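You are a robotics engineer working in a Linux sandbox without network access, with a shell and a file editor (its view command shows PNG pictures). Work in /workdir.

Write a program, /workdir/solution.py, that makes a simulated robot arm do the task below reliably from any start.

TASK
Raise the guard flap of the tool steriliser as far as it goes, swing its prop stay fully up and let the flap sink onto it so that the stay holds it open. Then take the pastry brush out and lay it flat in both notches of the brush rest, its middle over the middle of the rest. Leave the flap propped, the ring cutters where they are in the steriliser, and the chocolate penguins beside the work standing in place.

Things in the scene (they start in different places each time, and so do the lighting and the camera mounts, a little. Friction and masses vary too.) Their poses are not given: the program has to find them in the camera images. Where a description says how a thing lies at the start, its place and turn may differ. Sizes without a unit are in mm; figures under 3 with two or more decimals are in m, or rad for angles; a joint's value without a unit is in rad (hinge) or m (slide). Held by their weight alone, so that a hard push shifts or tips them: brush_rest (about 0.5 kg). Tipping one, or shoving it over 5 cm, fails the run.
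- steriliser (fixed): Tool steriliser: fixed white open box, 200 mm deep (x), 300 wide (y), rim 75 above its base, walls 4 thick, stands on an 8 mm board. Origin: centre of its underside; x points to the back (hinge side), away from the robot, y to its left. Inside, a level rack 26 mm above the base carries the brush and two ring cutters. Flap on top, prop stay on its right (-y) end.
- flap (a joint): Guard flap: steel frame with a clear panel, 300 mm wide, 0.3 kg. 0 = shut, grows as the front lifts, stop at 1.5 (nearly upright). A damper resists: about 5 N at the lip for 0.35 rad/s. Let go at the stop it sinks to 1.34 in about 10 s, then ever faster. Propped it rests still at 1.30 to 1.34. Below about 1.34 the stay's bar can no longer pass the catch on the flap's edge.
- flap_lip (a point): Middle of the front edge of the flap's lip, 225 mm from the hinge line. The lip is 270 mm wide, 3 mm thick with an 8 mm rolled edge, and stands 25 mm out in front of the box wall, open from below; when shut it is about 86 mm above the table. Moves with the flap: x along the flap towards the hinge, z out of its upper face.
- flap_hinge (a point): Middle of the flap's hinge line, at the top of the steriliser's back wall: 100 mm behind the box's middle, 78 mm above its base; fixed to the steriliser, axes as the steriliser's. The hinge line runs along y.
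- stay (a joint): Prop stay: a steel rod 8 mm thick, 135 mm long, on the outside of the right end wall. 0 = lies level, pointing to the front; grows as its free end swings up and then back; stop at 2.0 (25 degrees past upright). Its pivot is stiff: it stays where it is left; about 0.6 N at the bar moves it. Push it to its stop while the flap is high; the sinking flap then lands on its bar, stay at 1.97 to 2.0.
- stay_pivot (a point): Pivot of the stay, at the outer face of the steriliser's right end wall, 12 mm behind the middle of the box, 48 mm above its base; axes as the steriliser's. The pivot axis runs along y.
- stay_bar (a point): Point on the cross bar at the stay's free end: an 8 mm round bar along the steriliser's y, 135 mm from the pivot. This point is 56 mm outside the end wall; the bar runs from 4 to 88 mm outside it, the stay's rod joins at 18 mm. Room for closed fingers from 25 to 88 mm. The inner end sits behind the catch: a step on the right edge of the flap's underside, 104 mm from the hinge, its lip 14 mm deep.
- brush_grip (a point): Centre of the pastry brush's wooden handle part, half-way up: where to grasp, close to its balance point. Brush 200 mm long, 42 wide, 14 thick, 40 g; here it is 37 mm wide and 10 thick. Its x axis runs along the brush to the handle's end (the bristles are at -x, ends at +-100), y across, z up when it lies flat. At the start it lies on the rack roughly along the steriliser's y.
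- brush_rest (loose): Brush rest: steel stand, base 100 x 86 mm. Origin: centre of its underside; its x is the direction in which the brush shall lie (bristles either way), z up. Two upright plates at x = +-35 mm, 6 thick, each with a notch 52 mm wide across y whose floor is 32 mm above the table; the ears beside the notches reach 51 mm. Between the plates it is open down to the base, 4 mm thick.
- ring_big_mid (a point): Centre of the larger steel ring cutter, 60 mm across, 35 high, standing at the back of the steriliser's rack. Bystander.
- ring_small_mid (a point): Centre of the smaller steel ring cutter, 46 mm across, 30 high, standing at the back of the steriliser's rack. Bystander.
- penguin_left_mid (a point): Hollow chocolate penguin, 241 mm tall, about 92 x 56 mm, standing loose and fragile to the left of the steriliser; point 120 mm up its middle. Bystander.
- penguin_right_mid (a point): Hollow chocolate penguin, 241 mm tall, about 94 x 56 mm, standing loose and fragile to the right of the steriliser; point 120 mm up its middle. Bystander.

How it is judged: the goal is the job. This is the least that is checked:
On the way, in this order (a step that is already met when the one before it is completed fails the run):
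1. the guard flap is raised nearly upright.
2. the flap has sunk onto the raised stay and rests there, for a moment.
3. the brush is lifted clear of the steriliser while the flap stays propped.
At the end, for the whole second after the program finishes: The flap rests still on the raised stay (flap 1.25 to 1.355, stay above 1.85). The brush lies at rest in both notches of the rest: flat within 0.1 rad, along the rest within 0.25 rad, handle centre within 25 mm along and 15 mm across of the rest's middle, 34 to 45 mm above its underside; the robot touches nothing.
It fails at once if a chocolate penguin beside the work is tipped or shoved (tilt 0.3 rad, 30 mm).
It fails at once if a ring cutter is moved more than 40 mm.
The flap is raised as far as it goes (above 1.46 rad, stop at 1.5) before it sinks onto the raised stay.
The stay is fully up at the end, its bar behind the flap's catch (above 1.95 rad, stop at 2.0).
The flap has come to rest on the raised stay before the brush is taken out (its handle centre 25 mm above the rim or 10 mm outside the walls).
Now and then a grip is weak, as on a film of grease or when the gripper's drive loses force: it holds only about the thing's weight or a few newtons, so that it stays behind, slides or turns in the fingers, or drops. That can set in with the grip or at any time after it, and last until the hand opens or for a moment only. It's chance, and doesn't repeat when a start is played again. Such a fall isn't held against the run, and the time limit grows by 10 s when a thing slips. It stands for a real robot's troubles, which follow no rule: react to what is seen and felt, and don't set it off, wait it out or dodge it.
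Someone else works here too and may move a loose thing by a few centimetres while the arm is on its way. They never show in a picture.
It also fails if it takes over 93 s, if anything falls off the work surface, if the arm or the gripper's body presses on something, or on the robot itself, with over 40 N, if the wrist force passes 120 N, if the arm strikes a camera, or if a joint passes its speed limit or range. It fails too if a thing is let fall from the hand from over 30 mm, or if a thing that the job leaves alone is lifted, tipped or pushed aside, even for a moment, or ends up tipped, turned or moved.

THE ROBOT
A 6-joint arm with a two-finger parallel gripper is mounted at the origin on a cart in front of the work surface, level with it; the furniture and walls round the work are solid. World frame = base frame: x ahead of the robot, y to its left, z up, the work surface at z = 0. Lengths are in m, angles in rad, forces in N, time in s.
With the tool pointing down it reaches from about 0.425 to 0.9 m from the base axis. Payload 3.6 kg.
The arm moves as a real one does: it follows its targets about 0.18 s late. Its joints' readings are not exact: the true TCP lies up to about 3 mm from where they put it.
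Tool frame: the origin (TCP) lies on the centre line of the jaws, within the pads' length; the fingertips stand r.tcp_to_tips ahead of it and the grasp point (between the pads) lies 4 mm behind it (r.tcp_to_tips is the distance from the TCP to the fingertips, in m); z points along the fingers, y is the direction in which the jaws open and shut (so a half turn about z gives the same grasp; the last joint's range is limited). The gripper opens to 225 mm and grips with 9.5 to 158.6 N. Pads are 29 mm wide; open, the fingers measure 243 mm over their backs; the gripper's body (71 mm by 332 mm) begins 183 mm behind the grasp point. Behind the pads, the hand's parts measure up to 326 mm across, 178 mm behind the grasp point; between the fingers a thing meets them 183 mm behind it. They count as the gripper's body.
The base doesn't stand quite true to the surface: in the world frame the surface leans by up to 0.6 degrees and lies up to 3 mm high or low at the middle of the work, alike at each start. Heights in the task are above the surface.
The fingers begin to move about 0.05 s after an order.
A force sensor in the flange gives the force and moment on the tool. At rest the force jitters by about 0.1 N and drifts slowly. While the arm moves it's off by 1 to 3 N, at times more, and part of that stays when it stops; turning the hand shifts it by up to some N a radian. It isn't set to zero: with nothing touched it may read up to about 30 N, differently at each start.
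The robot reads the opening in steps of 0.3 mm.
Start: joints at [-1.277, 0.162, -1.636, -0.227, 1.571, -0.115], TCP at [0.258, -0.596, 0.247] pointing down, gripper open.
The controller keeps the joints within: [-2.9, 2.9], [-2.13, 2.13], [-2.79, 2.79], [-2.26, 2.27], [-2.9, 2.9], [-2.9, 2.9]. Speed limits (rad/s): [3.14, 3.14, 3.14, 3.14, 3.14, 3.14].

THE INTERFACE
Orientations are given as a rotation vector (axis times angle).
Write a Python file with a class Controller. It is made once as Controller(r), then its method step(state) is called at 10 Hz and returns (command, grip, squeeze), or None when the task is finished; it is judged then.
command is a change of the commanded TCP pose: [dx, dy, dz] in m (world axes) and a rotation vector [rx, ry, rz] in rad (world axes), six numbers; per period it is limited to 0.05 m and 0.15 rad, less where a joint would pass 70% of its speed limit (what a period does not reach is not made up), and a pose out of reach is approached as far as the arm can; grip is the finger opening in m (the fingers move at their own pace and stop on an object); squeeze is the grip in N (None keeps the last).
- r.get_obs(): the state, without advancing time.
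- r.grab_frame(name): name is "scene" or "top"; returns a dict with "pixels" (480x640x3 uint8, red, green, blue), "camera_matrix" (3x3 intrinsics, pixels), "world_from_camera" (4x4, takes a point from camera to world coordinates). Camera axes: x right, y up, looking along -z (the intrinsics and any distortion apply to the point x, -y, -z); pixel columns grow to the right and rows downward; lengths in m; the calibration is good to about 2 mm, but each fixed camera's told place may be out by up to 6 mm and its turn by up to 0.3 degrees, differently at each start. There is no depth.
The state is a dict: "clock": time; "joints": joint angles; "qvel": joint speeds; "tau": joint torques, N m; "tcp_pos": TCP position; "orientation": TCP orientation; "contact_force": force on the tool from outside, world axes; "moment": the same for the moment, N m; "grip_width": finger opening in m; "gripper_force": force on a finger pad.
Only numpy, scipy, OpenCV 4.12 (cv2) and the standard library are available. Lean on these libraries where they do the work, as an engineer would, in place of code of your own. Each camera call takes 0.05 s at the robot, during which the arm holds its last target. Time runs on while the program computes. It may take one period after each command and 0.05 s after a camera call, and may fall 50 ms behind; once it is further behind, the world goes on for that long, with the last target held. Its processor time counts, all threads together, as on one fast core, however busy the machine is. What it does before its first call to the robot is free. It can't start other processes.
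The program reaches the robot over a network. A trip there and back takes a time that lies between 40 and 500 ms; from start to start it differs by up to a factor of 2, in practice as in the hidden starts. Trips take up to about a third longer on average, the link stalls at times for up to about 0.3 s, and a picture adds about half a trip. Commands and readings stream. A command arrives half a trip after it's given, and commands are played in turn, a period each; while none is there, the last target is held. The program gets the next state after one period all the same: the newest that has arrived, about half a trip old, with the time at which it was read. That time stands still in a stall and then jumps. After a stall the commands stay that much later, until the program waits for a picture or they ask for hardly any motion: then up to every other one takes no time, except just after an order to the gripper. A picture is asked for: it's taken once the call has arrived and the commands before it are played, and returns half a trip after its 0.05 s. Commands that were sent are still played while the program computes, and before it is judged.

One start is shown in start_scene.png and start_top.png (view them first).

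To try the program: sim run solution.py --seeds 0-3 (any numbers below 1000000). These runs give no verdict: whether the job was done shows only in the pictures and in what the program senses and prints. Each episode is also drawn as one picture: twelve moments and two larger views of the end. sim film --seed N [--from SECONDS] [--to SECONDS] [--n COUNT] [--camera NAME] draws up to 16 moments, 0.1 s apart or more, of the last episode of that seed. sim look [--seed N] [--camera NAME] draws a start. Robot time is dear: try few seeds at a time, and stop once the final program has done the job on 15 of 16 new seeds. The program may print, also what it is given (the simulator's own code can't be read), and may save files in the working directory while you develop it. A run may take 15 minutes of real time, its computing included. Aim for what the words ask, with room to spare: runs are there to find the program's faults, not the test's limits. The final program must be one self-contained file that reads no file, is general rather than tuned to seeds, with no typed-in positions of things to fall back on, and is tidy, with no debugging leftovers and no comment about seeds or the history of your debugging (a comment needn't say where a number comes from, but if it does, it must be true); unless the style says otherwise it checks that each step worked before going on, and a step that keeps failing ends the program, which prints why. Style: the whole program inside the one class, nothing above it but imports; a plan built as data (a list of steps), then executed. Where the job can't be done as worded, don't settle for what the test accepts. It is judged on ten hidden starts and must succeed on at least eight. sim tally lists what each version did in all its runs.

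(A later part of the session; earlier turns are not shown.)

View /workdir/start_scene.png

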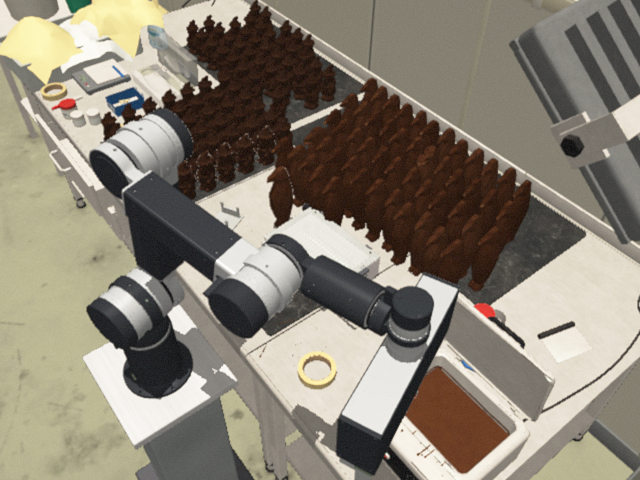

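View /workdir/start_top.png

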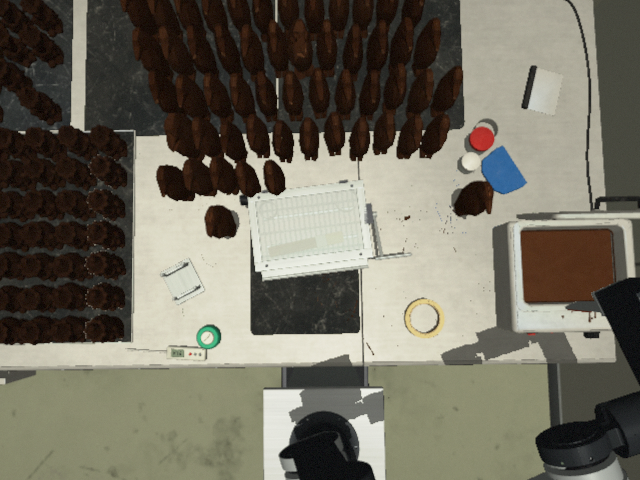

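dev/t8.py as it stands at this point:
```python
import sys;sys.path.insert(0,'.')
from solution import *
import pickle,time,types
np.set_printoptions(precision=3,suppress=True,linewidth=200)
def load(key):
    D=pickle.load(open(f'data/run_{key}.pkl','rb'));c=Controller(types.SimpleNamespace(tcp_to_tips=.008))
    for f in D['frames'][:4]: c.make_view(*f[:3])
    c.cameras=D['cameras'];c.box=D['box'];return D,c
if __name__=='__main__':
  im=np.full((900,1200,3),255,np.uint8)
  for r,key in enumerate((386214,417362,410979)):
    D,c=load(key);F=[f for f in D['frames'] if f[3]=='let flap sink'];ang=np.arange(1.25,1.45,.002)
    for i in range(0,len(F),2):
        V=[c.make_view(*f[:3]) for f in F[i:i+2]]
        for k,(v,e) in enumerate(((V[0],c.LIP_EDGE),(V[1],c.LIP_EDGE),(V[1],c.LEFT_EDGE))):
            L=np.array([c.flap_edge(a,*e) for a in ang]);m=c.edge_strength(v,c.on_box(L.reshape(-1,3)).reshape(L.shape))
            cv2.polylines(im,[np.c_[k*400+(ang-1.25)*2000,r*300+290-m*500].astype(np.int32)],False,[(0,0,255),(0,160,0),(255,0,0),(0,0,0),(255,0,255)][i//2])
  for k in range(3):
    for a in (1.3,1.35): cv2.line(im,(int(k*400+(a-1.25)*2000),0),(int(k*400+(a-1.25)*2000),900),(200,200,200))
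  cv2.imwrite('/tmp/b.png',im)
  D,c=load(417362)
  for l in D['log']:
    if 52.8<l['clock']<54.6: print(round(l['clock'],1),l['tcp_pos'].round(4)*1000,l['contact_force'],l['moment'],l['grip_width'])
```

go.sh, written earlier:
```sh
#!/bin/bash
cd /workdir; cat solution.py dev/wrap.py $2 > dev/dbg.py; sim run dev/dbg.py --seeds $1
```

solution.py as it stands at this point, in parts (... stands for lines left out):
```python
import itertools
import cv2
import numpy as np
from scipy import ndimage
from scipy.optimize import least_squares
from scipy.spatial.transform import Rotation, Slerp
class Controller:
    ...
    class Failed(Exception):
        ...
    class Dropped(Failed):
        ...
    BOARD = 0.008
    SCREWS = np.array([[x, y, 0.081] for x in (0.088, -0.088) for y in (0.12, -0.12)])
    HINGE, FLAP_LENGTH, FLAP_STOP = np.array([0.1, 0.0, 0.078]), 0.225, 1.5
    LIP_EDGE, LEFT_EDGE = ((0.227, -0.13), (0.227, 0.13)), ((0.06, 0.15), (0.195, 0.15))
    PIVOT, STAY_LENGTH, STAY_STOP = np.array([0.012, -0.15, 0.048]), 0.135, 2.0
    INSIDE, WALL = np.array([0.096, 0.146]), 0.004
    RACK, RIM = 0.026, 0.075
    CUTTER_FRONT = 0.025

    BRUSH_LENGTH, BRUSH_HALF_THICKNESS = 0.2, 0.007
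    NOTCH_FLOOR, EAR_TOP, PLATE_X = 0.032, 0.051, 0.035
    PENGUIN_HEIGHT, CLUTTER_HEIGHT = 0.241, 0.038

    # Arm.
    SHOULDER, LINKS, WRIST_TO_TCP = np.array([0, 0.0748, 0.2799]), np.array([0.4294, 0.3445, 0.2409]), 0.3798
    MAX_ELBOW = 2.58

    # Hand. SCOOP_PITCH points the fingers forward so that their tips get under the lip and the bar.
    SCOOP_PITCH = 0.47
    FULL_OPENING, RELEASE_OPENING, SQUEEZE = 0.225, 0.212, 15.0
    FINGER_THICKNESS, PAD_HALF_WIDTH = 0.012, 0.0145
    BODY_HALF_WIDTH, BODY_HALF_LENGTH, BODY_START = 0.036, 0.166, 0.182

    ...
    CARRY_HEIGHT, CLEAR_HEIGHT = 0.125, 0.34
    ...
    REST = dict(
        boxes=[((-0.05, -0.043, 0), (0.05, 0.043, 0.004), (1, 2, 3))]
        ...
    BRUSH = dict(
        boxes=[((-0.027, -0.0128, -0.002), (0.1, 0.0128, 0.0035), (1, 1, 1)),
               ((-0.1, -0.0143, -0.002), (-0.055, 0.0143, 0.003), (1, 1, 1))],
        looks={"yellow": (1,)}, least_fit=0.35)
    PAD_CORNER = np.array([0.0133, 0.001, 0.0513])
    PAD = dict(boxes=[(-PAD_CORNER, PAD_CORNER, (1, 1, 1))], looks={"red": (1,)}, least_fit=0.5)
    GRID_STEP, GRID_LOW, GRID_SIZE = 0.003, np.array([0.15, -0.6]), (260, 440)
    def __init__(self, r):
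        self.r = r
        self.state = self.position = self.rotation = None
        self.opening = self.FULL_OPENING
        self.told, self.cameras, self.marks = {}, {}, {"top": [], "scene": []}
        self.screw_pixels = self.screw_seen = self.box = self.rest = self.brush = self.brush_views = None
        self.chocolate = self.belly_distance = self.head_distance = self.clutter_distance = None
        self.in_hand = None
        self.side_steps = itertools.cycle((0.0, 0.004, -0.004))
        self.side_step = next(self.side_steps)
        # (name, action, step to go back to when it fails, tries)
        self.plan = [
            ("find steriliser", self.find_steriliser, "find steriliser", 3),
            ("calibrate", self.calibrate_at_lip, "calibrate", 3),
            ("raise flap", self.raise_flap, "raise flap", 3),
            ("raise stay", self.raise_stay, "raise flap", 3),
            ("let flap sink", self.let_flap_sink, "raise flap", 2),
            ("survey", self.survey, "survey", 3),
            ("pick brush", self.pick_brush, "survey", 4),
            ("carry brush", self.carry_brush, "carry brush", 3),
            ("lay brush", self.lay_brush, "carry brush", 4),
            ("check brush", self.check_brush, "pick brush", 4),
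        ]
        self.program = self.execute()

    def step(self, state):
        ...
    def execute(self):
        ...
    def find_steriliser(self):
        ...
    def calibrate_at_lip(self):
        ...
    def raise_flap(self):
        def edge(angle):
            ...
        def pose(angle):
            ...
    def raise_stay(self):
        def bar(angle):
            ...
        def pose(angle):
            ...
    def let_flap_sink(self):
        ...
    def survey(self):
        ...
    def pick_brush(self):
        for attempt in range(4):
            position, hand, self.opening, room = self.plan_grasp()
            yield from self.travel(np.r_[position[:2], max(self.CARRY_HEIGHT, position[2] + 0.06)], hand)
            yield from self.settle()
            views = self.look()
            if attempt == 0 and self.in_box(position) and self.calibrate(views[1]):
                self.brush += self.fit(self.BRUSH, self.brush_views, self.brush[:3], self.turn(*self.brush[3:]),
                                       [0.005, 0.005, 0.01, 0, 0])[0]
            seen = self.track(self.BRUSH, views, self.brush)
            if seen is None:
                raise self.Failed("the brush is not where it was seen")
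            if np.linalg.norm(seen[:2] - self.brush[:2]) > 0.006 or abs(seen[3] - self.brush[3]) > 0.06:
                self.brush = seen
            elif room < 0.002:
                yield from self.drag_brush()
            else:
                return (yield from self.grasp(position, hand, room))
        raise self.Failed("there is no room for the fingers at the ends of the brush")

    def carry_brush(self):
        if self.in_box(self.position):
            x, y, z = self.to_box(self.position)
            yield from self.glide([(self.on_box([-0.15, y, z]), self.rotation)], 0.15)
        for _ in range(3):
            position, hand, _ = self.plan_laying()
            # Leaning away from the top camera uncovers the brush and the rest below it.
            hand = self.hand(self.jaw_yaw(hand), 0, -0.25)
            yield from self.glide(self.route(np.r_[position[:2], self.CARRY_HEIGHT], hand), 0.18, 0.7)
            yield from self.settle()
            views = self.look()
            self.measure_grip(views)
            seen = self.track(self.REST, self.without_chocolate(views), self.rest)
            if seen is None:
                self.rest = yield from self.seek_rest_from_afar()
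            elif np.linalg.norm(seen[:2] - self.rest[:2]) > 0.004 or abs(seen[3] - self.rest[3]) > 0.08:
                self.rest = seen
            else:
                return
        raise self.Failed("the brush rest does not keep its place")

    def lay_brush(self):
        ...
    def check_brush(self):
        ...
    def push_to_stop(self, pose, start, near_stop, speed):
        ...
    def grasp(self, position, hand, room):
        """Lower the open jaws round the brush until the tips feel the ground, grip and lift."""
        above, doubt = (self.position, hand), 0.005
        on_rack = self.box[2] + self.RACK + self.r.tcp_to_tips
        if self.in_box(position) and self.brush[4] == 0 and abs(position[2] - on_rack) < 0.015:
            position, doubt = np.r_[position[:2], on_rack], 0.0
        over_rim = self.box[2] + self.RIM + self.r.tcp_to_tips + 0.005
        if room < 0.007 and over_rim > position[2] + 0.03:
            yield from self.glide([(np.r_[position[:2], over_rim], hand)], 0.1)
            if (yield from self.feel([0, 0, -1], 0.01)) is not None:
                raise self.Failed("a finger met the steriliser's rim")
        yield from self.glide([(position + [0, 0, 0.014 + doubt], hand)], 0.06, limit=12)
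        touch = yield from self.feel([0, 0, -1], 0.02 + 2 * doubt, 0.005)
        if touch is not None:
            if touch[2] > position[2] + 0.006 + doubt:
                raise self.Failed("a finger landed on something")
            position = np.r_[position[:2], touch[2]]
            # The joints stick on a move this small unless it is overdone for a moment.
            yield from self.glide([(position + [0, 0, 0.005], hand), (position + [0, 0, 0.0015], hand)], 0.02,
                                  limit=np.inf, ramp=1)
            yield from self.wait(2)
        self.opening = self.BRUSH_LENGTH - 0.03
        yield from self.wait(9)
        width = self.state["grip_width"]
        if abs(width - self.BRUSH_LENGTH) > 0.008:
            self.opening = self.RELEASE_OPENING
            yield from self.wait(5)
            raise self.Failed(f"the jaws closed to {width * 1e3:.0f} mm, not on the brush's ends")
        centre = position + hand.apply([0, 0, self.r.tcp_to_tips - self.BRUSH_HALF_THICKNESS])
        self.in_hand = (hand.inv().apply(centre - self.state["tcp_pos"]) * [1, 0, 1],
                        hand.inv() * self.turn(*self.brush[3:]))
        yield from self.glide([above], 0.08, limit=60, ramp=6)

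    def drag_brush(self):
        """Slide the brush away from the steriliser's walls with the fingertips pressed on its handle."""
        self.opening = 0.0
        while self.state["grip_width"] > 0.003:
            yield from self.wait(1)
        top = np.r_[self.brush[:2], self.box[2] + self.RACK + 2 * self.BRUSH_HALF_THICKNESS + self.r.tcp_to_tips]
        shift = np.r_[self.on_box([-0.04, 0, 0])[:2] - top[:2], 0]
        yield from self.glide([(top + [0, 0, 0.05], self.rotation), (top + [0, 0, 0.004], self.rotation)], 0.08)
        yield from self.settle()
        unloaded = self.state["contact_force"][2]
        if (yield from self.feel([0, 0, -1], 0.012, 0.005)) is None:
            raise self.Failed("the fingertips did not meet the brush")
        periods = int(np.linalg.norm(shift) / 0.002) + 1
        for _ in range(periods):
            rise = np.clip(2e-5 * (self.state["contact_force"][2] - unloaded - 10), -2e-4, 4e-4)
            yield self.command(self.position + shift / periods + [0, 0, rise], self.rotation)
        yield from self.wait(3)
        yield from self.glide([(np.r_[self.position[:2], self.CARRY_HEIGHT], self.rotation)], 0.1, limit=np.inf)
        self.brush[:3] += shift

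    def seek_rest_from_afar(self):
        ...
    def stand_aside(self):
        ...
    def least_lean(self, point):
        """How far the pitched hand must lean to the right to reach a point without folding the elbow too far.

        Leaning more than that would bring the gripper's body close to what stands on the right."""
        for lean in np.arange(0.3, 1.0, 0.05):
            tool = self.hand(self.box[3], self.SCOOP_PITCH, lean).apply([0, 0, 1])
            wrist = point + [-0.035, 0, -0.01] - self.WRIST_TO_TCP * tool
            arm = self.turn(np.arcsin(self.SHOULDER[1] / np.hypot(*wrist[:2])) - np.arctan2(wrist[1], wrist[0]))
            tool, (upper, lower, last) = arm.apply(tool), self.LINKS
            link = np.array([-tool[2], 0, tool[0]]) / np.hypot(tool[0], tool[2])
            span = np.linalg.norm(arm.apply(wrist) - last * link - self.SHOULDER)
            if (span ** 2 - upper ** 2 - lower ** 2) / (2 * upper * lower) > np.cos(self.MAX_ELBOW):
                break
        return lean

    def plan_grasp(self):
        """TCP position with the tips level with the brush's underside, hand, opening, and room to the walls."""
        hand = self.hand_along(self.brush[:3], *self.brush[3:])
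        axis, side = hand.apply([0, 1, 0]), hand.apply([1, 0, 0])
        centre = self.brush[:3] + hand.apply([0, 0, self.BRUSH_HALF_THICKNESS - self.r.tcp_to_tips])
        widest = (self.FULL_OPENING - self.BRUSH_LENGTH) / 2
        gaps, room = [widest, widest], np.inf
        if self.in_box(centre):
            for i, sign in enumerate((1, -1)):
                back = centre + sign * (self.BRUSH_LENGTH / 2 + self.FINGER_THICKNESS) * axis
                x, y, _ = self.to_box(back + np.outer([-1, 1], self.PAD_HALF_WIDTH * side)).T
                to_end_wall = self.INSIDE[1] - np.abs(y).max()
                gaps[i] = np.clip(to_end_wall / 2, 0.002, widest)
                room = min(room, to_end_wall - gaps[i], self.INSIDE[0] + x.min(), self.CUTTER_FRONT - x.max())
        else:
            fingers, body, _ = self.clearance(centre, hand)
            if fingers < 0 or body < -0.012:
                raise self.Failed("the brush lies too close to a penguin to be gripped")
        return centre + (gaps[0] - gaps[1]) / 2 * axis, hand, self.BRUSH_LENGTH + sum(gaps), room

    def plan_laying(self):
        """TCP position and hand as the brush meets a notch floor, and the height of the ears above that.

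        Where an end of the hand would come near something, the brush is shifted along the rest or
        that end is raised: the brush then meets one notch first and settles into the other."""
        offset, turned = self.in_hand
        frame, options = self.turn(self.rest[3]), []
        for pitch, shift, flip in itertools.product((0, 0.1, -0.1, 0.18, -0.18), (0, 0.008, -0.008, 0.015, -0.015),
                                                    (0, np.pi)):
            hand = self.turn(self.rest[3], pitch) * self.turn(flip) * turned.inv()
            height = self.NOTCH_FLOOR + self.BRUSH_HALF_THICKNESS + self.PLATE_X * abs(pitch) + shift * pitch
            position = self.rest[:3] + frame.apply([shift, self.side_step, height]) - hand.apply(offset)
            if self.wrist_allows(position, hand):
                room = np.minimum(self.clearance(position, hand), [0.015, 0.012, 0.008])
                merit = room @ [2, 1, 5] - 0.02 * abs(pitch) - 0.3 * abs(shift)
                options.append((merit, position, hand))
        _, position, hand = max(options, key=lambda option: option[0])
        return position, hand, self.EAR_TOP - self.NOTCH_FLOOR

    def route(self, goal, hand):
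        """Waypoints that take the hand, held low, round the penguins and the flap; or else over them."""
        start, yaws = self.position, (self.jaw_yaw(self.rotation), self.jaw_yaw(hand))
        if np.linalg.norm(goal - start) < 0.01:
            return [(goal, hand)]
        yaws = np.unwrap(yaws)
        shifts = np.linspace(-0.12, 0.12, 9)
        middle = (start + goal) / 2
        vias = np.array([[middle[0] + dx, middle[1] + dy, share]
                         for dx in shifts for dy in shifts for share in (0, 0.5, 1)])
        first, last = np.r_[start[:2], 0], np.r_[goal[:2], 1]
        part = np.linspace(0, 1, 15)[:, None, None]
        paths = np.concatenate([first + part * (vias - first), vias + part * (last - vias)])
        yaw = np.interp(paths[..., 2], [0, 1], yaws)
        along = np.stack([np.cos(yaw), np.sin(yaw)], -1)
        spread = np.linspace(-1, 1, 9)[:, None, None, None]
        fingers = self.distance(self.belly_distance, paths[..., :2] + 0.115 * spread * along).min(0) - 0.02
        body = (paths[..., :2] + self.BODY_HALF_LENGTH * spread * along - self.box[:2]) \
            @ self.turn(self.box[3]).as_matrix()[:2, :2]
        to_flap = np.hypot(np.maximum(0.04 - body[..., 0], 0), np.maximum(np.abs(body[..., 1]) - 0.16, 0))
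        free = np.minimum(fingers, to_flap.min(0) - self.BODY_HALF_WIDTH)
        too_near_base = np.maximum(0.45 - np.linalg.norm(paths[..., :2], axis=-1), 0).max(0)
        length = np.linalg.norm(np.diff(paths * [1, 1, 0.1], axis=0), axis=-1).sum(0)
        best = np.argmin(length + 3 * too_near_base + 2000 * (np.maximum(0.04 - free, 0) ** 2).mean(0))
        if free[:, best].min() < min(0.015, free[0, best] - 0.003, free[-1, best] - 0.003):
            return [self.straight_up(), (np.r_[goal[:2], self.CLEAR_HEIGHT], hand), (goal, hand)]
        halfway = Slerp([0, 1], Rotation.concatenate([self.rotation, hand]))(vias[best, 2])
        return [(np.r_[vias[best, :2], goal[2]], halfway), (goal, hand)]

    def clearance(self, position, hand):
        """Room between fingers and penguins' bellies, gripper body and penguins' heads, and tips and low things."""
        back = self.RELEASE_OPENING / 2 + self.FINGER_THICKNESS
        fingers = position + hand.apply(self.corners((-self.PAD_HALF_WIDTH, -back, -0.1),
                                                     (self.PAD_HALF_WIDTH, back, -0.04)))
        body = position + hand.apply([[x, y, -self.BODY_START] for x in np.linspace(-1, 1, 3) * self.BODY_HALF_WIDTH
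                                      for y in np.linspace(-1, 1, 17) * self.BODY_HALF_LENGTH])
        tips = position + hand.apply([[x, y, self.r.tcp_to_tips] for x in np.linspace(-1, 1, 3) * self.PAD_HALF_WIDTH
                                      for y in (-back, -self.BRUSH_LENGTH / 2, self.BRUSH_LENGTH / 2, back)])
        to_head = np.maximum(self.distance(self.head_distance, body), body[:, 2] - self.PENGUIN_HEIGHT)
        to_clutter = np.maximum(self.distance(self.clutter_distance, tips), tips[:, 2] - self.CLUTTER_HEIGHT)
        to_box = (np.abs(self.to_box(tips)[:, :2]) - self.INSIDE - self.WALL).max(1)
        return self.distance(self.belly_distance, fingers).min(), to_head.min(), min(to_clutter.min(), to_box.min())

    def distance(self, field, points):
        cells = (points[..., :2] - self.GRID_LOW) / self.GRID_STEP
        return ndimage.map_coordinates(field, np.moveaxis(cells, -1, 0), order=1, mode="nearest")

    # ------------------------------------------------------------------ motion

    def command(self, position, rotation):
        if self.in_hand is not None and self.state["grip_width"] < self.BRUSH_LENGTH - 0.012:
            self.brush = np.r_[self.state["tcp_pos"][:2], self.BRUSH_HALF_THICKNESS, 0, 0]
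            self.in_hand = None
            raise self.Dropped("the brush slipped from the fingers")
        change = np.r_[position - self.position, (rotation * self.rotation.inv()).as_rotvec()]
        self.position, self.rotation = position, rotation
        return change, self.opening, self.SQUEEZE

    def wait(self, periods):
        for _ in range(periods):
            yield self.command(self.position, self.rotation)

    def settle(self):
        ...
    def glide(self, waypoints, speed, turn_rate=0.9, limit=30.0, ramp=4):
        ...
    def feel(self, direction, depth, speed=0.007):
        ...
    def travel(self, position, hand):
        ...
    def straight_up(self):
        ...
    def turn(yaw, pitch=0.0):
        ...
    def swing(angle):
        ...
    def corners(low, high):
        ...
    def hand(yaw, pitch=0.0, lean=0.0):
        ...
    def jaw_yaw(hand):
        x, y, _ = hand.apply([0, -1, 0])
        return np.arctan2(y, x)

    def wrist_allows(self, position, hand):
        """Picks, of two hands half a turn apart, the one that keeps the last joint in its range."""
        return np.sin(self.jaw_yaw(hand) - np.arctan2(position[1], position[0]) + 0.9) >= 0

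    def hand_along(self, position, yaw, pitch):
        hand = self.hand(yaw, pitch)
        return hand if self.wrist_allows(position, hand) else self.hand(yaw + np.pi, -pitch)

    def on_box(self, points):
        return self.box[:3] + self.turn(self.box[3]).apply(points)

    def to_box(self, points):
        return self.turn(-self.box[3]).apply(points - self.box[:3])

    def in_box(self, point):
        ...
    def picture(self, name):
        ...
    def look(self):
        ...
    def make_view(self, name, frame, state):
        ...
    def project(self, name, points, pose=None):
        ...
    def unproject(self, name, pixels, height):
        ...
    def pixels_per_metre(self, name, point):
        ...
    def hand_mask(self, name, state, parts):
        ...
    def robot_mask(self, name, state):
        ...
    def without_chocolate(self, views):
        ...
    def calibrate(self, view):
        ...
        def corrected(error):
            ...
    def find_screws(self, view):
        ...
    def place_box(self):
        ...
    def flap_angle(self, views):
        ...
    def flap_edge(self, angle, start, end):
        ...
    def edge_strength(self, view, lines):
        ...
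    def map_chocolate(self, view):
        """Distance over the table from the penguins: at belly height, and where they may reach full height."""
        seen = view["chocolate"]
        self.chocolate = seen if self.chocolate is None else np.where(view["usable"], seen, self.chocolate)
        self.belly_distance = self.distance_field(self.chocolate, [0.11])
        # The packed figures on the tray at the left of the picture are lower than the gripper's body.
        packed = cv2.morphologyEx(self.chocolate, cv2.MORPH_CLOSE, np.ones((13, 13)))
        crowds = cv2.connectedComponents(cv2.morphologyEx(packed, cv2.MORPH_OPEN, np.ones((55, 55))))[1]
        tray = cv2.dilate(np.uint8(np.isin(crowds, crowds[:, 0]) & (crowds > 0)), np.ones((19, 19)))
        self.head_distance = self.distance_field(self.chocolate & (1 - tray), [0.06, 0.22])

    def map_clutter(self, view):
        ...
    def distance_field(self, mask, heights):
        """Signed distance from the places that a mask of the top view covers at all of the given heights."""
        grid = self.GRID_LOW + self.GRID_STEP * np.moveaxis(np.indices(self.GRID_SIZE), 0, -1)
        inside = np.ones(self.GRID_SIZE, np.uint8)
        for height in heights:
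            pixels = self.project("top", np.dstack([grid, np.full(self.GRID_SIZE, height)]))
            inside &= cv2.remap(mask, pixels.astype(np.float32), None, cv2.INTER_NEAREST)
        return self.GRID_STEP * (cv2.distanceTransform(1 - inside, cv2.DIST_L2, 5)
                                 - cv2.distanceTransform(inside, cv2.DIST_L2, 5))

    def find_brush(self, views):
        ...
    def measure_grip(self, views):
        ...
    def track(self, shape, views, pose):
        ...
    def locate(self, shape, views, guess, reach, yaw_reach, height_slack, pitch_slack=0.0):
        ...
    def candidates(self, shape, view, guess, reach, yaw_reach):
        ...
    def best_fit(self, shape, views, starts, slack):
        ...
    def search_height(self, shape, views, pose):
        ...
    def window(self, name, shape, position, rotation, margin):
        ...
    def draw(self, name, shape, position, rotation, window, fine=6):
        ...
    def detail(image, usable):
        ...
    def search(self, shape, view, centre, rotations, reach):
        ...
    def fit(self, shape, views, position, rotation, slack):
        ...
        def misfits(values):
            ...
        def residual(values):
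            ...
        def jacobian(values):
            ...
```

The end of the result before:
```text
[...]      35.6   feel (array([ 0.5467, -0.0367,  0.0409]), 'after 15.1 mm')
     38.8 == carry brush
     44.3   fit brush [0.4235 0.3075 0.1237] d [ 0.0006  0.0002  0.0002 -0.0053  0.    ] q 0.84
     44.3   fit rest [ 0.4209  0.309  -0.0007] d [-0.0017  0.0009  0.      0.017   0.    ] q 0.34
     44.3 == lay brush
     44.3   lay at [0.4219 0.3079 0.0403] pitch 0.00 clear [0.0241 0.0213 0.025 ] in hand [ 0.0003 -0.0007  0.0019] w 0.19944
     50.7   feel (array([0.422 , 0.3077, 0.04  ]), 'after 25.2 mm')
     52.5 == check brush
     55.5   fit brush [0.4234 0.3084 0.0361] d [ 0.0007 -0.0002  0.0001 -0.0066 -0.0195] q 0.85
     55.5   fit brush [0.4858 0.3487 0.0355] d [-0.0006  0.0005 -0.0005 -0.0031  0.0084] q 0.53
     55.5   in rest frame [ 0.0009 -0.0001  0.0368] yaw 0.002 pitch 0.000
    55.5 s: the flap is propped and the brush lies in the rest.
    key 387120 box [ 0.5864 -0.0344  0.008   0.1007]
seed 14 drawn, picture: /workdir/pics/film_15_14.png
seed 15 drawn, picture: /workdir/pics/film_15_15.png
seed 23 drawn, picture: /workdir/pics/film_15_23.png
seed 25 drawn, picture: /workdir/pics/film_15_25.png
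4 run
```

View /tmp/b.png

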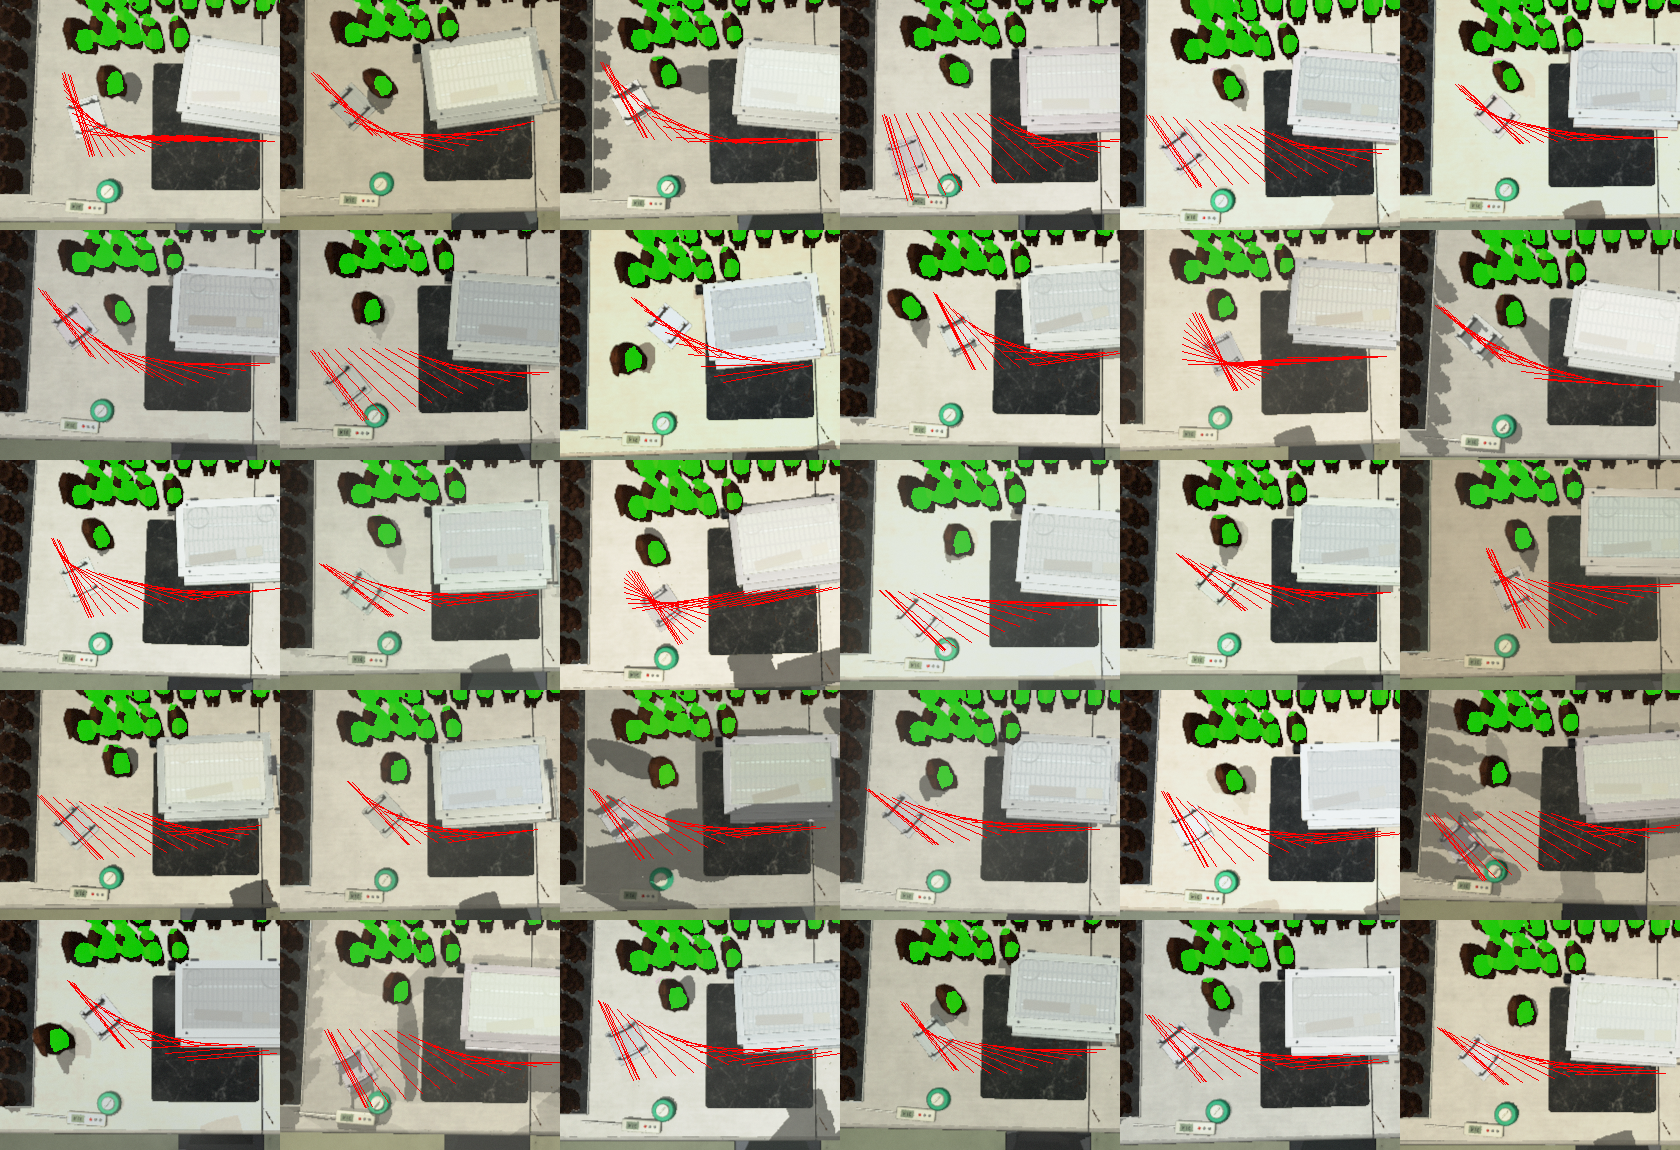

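```bash
cd /workdir; python3 - <<'E'
s=open('solution.py').read()
def rep(a,b):
    global s
    assert s.count(a)==1,(s.count(a),a)
    s=s.replace(a,b)
def between(a,b,new):
    global s
    i=s.index(a);j=s.index(b,i);s=s[:i]+new+s[j:]
between("        for lean in np.arange(0.3, 1.0, 0.05):","    def plan_laying",'''        for lean in np.arange(0.3, 1.0, 0.05):
            if self.elbow(point + [-0.035, 0, -0.01], self.hand(self.box[3], self.SCOOP_PITCH, lean)) < self.EASY_ELBOW:
                break
        return lean

    def plan_grasp(self):
        """TCP position with the tips level with the brush's underside, hand, opening, and room to the walls.

        The hand stands upright over the brush unless walls, flap, penguins or the arm's reach ask otherwise."""
        yaw, pitch = self.brush[3:]
        if not self.wrist_allows(self.brush, self.hand(yaw)):
            yaw, pitch = yaw + np.pi, -pitch
        gaps, options = np.linspace(0.003, (self.FULL_OPENING - self.BRUSH_LENGTH) / 2, 20), []
        for lean, aside in itertools.product((0, 0.1, -0.1, 0.2, -0.2), (0, 0.004, -0.004, 0.008, -0.008)):
            hand = self.hand(yaw, pitch, lean)
            position = self.brush[:3] + hand.apply([aside, 0, 0])
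            position[2] = self.brush[2] - self.BRUSH_HALF_THICKNESS + self.tip_drop(hand)
            rooms = np.array([self.room_at_walls(position, hand, sign, gaps) for sign in (1, -1)])
            best = np.minimum(rooms, gaps).argmax(1)
            room = rooms[[0, 1], best].min()
            position += hand.apply([0, (gaps[best[0]] - gaps[best[1]]) / 2, 0])
            body = position + hand.apply(self.underside())
            others = min(self.room_at_flap(body[:, :2]).min(), 0.1 * (self.MAX_ELBOW - self.elbow(position, hand)))
            if not self.in_box(position):
                others = min(others, 0.012 + min(self.clearance(position, hand)[:2]))
            merit = min(room, 0.005) + 2 * min(others, 0.007) - 0.03 * abs(lean) - 0.4 * abs(aside)
            options.append((merit, others, position, hand, self.BRUSH_LENGTH + gaps[best].sum(), room))
        _, others, *grasp = max(options, key=lambda option: option[0])
        if others < 0:
            raise self.Failed("the hand cannot get to the brush where it lies")
        return grasp

''')
between("    def clearance(self","    def distance(self",'''    def clearance(self, position, hand):
        """Room between fingers and penguins' bellies, gripper body and penguins' heads, and tips and low things."""
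        back = self.RELEASE_OPENING / 2 + self.FINGER_THICKNESS
        fingers = position + hand.apply(self.corners((-self.PAD_HALF_WIDTH, -back, -0.1),
                                                     (self.PAD_HALF_WIDTH, back, -0.04)))
        body = position + hand.apply(self.underside())
        tips = position + hand.apply([[x, y, self.r.tcp_to_tips] for x in np.linspace(-1, 1, 3) * self.PAD_HALF_WIDTH
                                      for y in (-back, -self.BRUSH_LENGTH / 2, self.BRUSH_LENGTH / 2, back)])
        to_head = np.maximum(self.distance(self.head_distance, body), body[:, 2] - self.PENGUIN_HEIGHT)
        to_clutter = np.maximum(self.distance(self.clutter_distance, tips), tips[:, 2] - self.CLUTTER_HEIGHT)
        to_box = (np.abs(self.to_box(tips)[:, :2]) - self.INSIDE - self.WALL).max(1)
        return self.distance(self.belly_distance, fingers).min(), to_head.min(), min(to_clutter.min(), to_box.min())

    def room_at_walls(self, position, hand, sign, gaps):
        """Room between one finger and the steriliser's walls and cutters, for each gap it keeps from the brush."""
        finger = self.corners((-self.PAD_HALF_WIDTH, 0, -0.04),
                              (self.PAD_HALF_WIDTH, sign * self.FINGER_THICKNESS, self.r.tcp_to_tips))
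        fingers = finger + np.outer(sign * (self.BRUSH_LENGTH / 2 + gaps), [0, 1, 0])[:, None]
        points = self.to_box(position + hand.apply(fingers.reshape(-1, 3))).reshape(fingers.shape)
        beyond = (np.abs(points[..., :2]) - self.INSIDE).max(-1)
        inside = np.minimum(-beyond, self.CUTTER_FRONT - points[..., 0])
        return np.maximum(inside.min(1), beyond.min(1) - self.WALL)

    def room_at_flap(self, points):
        """Level distance of points (x, y) from the propped flap."""
        local = (points - self.box[:2]) @ self.turn(self.box[3]).as_matrix()[:2, :2]
        return np.maximum(self.PROPPED_LIP_X - local[..., 0], np.abs(local[..., 1]) - self.INSIDE[1] - self.WALL)

''')
between("        body = (paths[..., :2] + self.BODY_HALF_LENGTH","        free = np.minimum",'''        to_flap = self.room_at_flap(paths[..., :2] + self.BODY_HALF_LENGTH * spread * along)
''')
between("    def hand_along(self","    def on_box",'''    def elbow(self, position, hand):
        """How far the elbow is bent with the hand at a pose."""
        tool, (upper, lower, last) = hand.apply([0, 0, 1]), self.LINKS
        wrist = position - self.WRIST_TO_TCP * tool
        arm = self.turn(np.arcsin(self.SHOULDER[1] / np.hypot(*wrist[:2])) - np.arctan2(wrist[1], wrist[0]))
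        x, _, z = arm.apply(tool)
        span = np.linalg.norm(arm.apply(wrist) - last * np.array([-z, 0, x]) / np.hypot(x, z) - self.SHOULDER)
        return np.arccos(np.clip((span ** 2 - upper ** 2 - lower ** 2) / (2 * upper * lower), -1, 1))

    def tip_drop(self, hand):
        """How far the fingertips' lowest edge lies below the TCP."""
        return np.abs(hand.as_matrix()[2]) @ [self.PAD_HALF_WIDTH, 0, self.r.tcp_to_tips]

    def underside(self):
        """Points on the underside of the gripper's body, in the tool frame."""
        return np.array([[x, y, -self.BODY_START] for x in np.linspace(-1, 1, 3) * self.BODY_HALF_WIDTH
                         for y in np.linspace(-1, 1, 17) * self.BODY_HALF_LENGTH])

''')
rep("    MAX_ELBOW = 2.58\n","    EASY_ELBOW, MAX_ELBOW = 2.58, 2.72\n")
rep("    CUTTER_FRONT = 0.025\n","    CUTTER_FRONT, PROPPED_LIP_X = 0.025, 0.038\n")
rep("on_rack = self.box[2] + self.RACK + self.r.tcp_to_tips","on_rack = self.box[2] + self.RACK + self.tip_drop(hand)")
rep("self.RIM + self.r.tcp_to_tips + 0.005","self.RIM + self.tip_drop(hand) + 0.005")
rep("centre = position + hand.apply([0, 0, self.r.tcp_to_tips - self.BRUSH_HALF_THICKNESS])","centre = np.r_[self.brush[:2], position[2] - self.tip_drop(hand) + self.BRUSH_HALF_THICKNESS]")
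rep("2 * self.BRUSH_HALF_THICKNESS + self.r.tcp_to_tips]","2 * self.BRUSH_HALF_THICKNESS]\n        top[2] += self.tip_drop(self.rotation)")
rep('''            elif room < 0.002:
                yield from self.drag_brush()
            else:
                return (yield from self.grasp(position, hand, room))
''','''            elif room > 0.002:
                return (yield from self.grasp(position, hand, room))
            elif self.in_box(position) and self.brush[4] == 0:
                yield from self.drag_brush()
            else:
                break
''')
rep("self.on_box([-0.15, y, z])","self.on_box([-0.14, y, z])")
rep("x, y, z = self.to_box(self.position)","_, y, z = self.to_box(self.position)")
rep('''        self.belly_distance = self.distance_field(self.chocolate, [0.11])
''','')
rep('''        self.head_distance = self.distance_field(self.chocolate & (1 - tray), [0.06, 0.22])
''','''        tall = self.chocolate & (1 - tray)
        self.belly_distance = np.minimum(self.distance_field(tall, [0.11]),
                                         self.distance_field(self.chocolate & tray, [0.04]))
        self.head_distance = self.distance_field(tall, [0.06, 0.22])
''')
rep('''        return self.GRID_STEP * (cv2.distanceTransform(1 - inside, cv2.DIST_L2, 5)
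                                 - cv2.distanceTransform(inside, cv2.DIST_L2, 5))''','''        outward, inward = (cv2.distanceTransform(cells, cv2.DIST_L2, 5) for cells in (1 - inside, inside))
        return np.minimum(self.GRID_STEP * (outward - inward), 1.0)''')
open('solution.py','w').write(s)
E
cat > dev/t14.py <<'E'
import sys;sys.path.insert(0,'dev')
from t8 import *
D,c=load(410979);v=c.make_view(*D['frames'][0][:3]);c.map_chocolate(v);c.map_clutter(v)
for x,y,z,w,pt in [(-.04,0,.033,0,0),(-.04,.022,.033,.0,0),(-.035,.022,.033,.24,0),(-.035,-.022,.033,.24,0),(-.01,0,.033,.1,0),(-.01,0,.033,.24,0),(-.04,.04,.033,0,0),(-.08,0,.033,0,0),(-.04,0,.033,.6,0),(-.118,0,.007,0,0),(-.16,0,.007,0,0),(-.2,0,.007,0.2,0),(-.2,0.1,.007,1.5,0),(-.14,.2,0,-.5,0),(-.05,.1,.06,0,.3)]:
    c.brush=np.r_[c.on_box([x,y,z]),c.box[3]+np.pi/2+w,pt];t=time.time()
    try:
        p,h,o,room=c.plan_grasp();print((x,y,z,w,pt),'off',1e3*h.inv().apply(p-c.brush[:3]),'lean %.2f open %.4f room %.4f elbow %.2f'%(h.apply([1,0,0])[2],o,room,c.elbow(p,h)),round(time.time()-t,2))
    except c.Failed as e: print((x,y,z,w,pt),e)
E
python3 dev/t14.py; OMP_NUM_THREADS=1 python3 dev/t12.py | cut -c1-140 | grep -n -e HIGH -e "p+0.1" -e "p-0.1" | cut -c1-60
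cat > dev/drop.py <<'E'

Base2 = Controller
class Controller(Base2):
    drops = 0
    def command(s, p, r):
        c, w, q = super().command(p, r)
        if s.drops == 0 and s.tag == 'carry brush' and s.position[1] > 0.06: s.drops = 1; s.say('INJECT')
        if 0 < s.drops < 5: s.drops += 1; w = 0.22
        return c, w, q
E
dev/go.sh 3 dev/drop.py
```

```text
(-0.04, 0, 0.033, 0, 0) off [ 0.  0. -1.] lean 0.00 open 0.2250 room 0.0215 elbow 2.30 0.02
(-0.04, 0.022, 0.033, 0.0, 0) off [-0.    3.25 -1.  ] lean 0.00 open 0.2185 room 0.0060 elbow 2.30 0.02
(-0.035, 0.022, 0.033, 0.24, 0) off [ 0.24   3.25  -2.396] lean 0.10 open 0.2185 room 0.0058 elbow 2.41 0.02
(-0.035, -0.022, 0.033, 0.24, 0) off [-4.  -3.5 -1. ] lean 0.00 open 0.2180 room 0.0055 elbow 2.31 0.02
(-0.01, 0, 0.033, 0.1, 0) off [ 0.24  -2.25  -2.396] lean 0.10 open 0.2205 room 0.0079 elbow 2.35 0.02
(-0.01, 0, 0.033, 0.24, 0) off [-6.945 -4.75  -5.205] lean 0.20 open 0.2155 room -0.0001 elbow 2.49 0.02
(-0.04, 0.04, 0.033, 0, 0) off [ 0.  0. -1.] lean 0.00 open 0.2250 room 0.0025 elbow 2.29 0.02
(-0.08, 0, 0.033, 0, 0) off [ 4.    1.75 -1.  ] lean 0.00 open 0.2155 room 0.0055 elbow 2.40 0.02
(-0.04, 0, 0.033, 0.6, 0) the hand cannot get to the brush where it lies
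(-0.118, 0, 0.007, 0, 0) off [-0.  -1.5 -1. ] lean 0.00 open 0.2110 room 0.0035 elbow 2.54 0.03
(-0.16, 0, 0.007, 0, 0) off [ 0.  0. -1.] lean 0.00 open 0.2250 room 0.0455 elbow 2.65 0.03
(-0.2, 0, 0.007, 0.2, 0) off [-0.24   0.    -2.396] lean -0.10 open 0.2250 room 0.0572 elbow 2.61 0.03
(-0.2, 0.1, 0.007, 1.5, 0) off [ 0.24  -0.    -2.396] lean 0.10 open 0.2250 room 0.0071 elbow 2.64 0.03
(-0.14, 0.2, 0, -0.5, 0) off [-6.945 -0.    -5.205] lean 0.20 open 0.2250 room 0.0870 elbow 2.59 0.03
(-0.05, 0.1, 0.06, 0, 0.3) off [-0.    -0.19  -0.614] lean -0.00 open 0.2250 room 0.0315 elbow 2.31 0.03
1:0  | p+0.00 s +0 [47 17 59]  q3 2.41 q6 1.9 | p+0.18 s -0 
4:3  | p+0.00 s +0 [ 42 129  22]  q3 2.48 q6 2.1 | p+0.10 s 
8:7  | p-0.10 s +0 [ 50 121   9]  q3 2.46 q6 1.7 | p-0.10 s 
9:8  | p+0.18 s-15 [14  9  9]  q3 2.43 q6 1.2 | p+0.18 s+15 
10:9  | p+0.18 s -0 [25  8 86]  q3 2.38 q6 1.6 | p+0.18 s -0
11:10  | p+0.00 s +0 [22 11 41]  q3 2.36 q6 1.7 | p+0.10 s -
13:12  | p+0.00 s +0 [65 49 29]  q3 2.41 q6 1.8 | p+0.10 s -
15:14  | p+0.00 s +0 [22 21 16]  q3 2.41 q6 1.6 | p-0.10 s +
16:15  | p-0.10 s +0 [ 34 163   9]  q3 2.49 q6 1.5 | p-0.10 
22:21  | p+0.00 s +0 [16 89 61]  q3 2.42 q6 1.4 | p+0.00 s +
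23:22  | p+0.00 s +0 [ 37 102  26]  q3 2.48 q6 1.8 | p-0.10 
24:23  | p-0.10 s +0 [ 20 142   9]  q3 2.42 q6 1.7 | p-0.10 
26:25  | p-0.10 s +0 [ 71 117   9]  q3 2.46 q6 1.8 | p-0.10 
seed 3: ran (29.7 s, 2.44 s of it while the program computed)
  peaks (forces smoothed over 0.04 s; joint_speed as a share of its limit): {'wrist_N': 19.72, 'joint_speed': 0.45}
  printed:
      0.0 == find steriliser
      0.1 == calibrate
      3.5 == raise flap
     11.8   feel (array([ 0.622 , -0.1418,  0.2924]), 'after 11.1 mm')
     12.2 == raise stay
     19.0   feel (array([ 0.6083, -0.2501,  0.1693]), 'after 10.5 mm')
     19.4 == let flap sink
     23.4   flap 1.352
     24.9   flap 1.348
     24.9 == survey
     25.3   fit brush [ 0.5034 -0.0517  0.042 ] d [ 0.     -0.      0.002   0.0041  0.002 ] q 0.82
     25.3   fit brush [0.5043 0.0204 0.0427] d [-0.0002  0.0001  0.0027 -0.0004  0.0362] q 0.55
     25.3   fit rest [ 0.3664  0.4183 -0.0004] d [ 0.0004 -0.0002 -0.0004  0.0076  0.    ] q 0.21
    25.3 s: 'survey' failed: the brush rest is not to be seen
     25.3 == survey
     26.3   fit brush [ 0.5034 -0.0517  0.0423] d [-0.0002  0.      0.0023 -0.0083  0.0004] q 0.82
     26.3   fit brush [0.5037 0.0205 0.0444] d [-0.0006  0.0004  0.0004 -0.0009  0.0032] q 0.55
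     26.3   fit rest [ 0.3663  0.4185 -0.0003] d [ 0.0004 -0.     -0.0003  0.0102  0.    ] q 0.21
    26.3 s: 'survey' failed: the brush rest is not to be seen
     26.3 == survey
     27.7   fit brush [ 0.5033 -0.0517  0.0427] d [-0.0002  0.0001  0.0027 -0.0087  0.0001] q 0.82
     27.7   fit brush [0.5038 0.0205 0.0422] d [-0.0007  0.0005  0.0022 -0.004   0.0415] q 0.56
     27.7   fit rest [ 0.3663  0.4183 -0.0003] d [ 0.0004 -0.0002 -0.0003  0.0059  0.    ] q 0.22
    27.7 s: 'survey' failed: the brush rest is not to be seen
    Giving up: 'survey' failed 3 times.
    key 412247 box [ 0.5489 -0.0471  0.008   0.0222]
seed 3 drawn, picture: /workdir/pics/film_16_3.png
1 run
```

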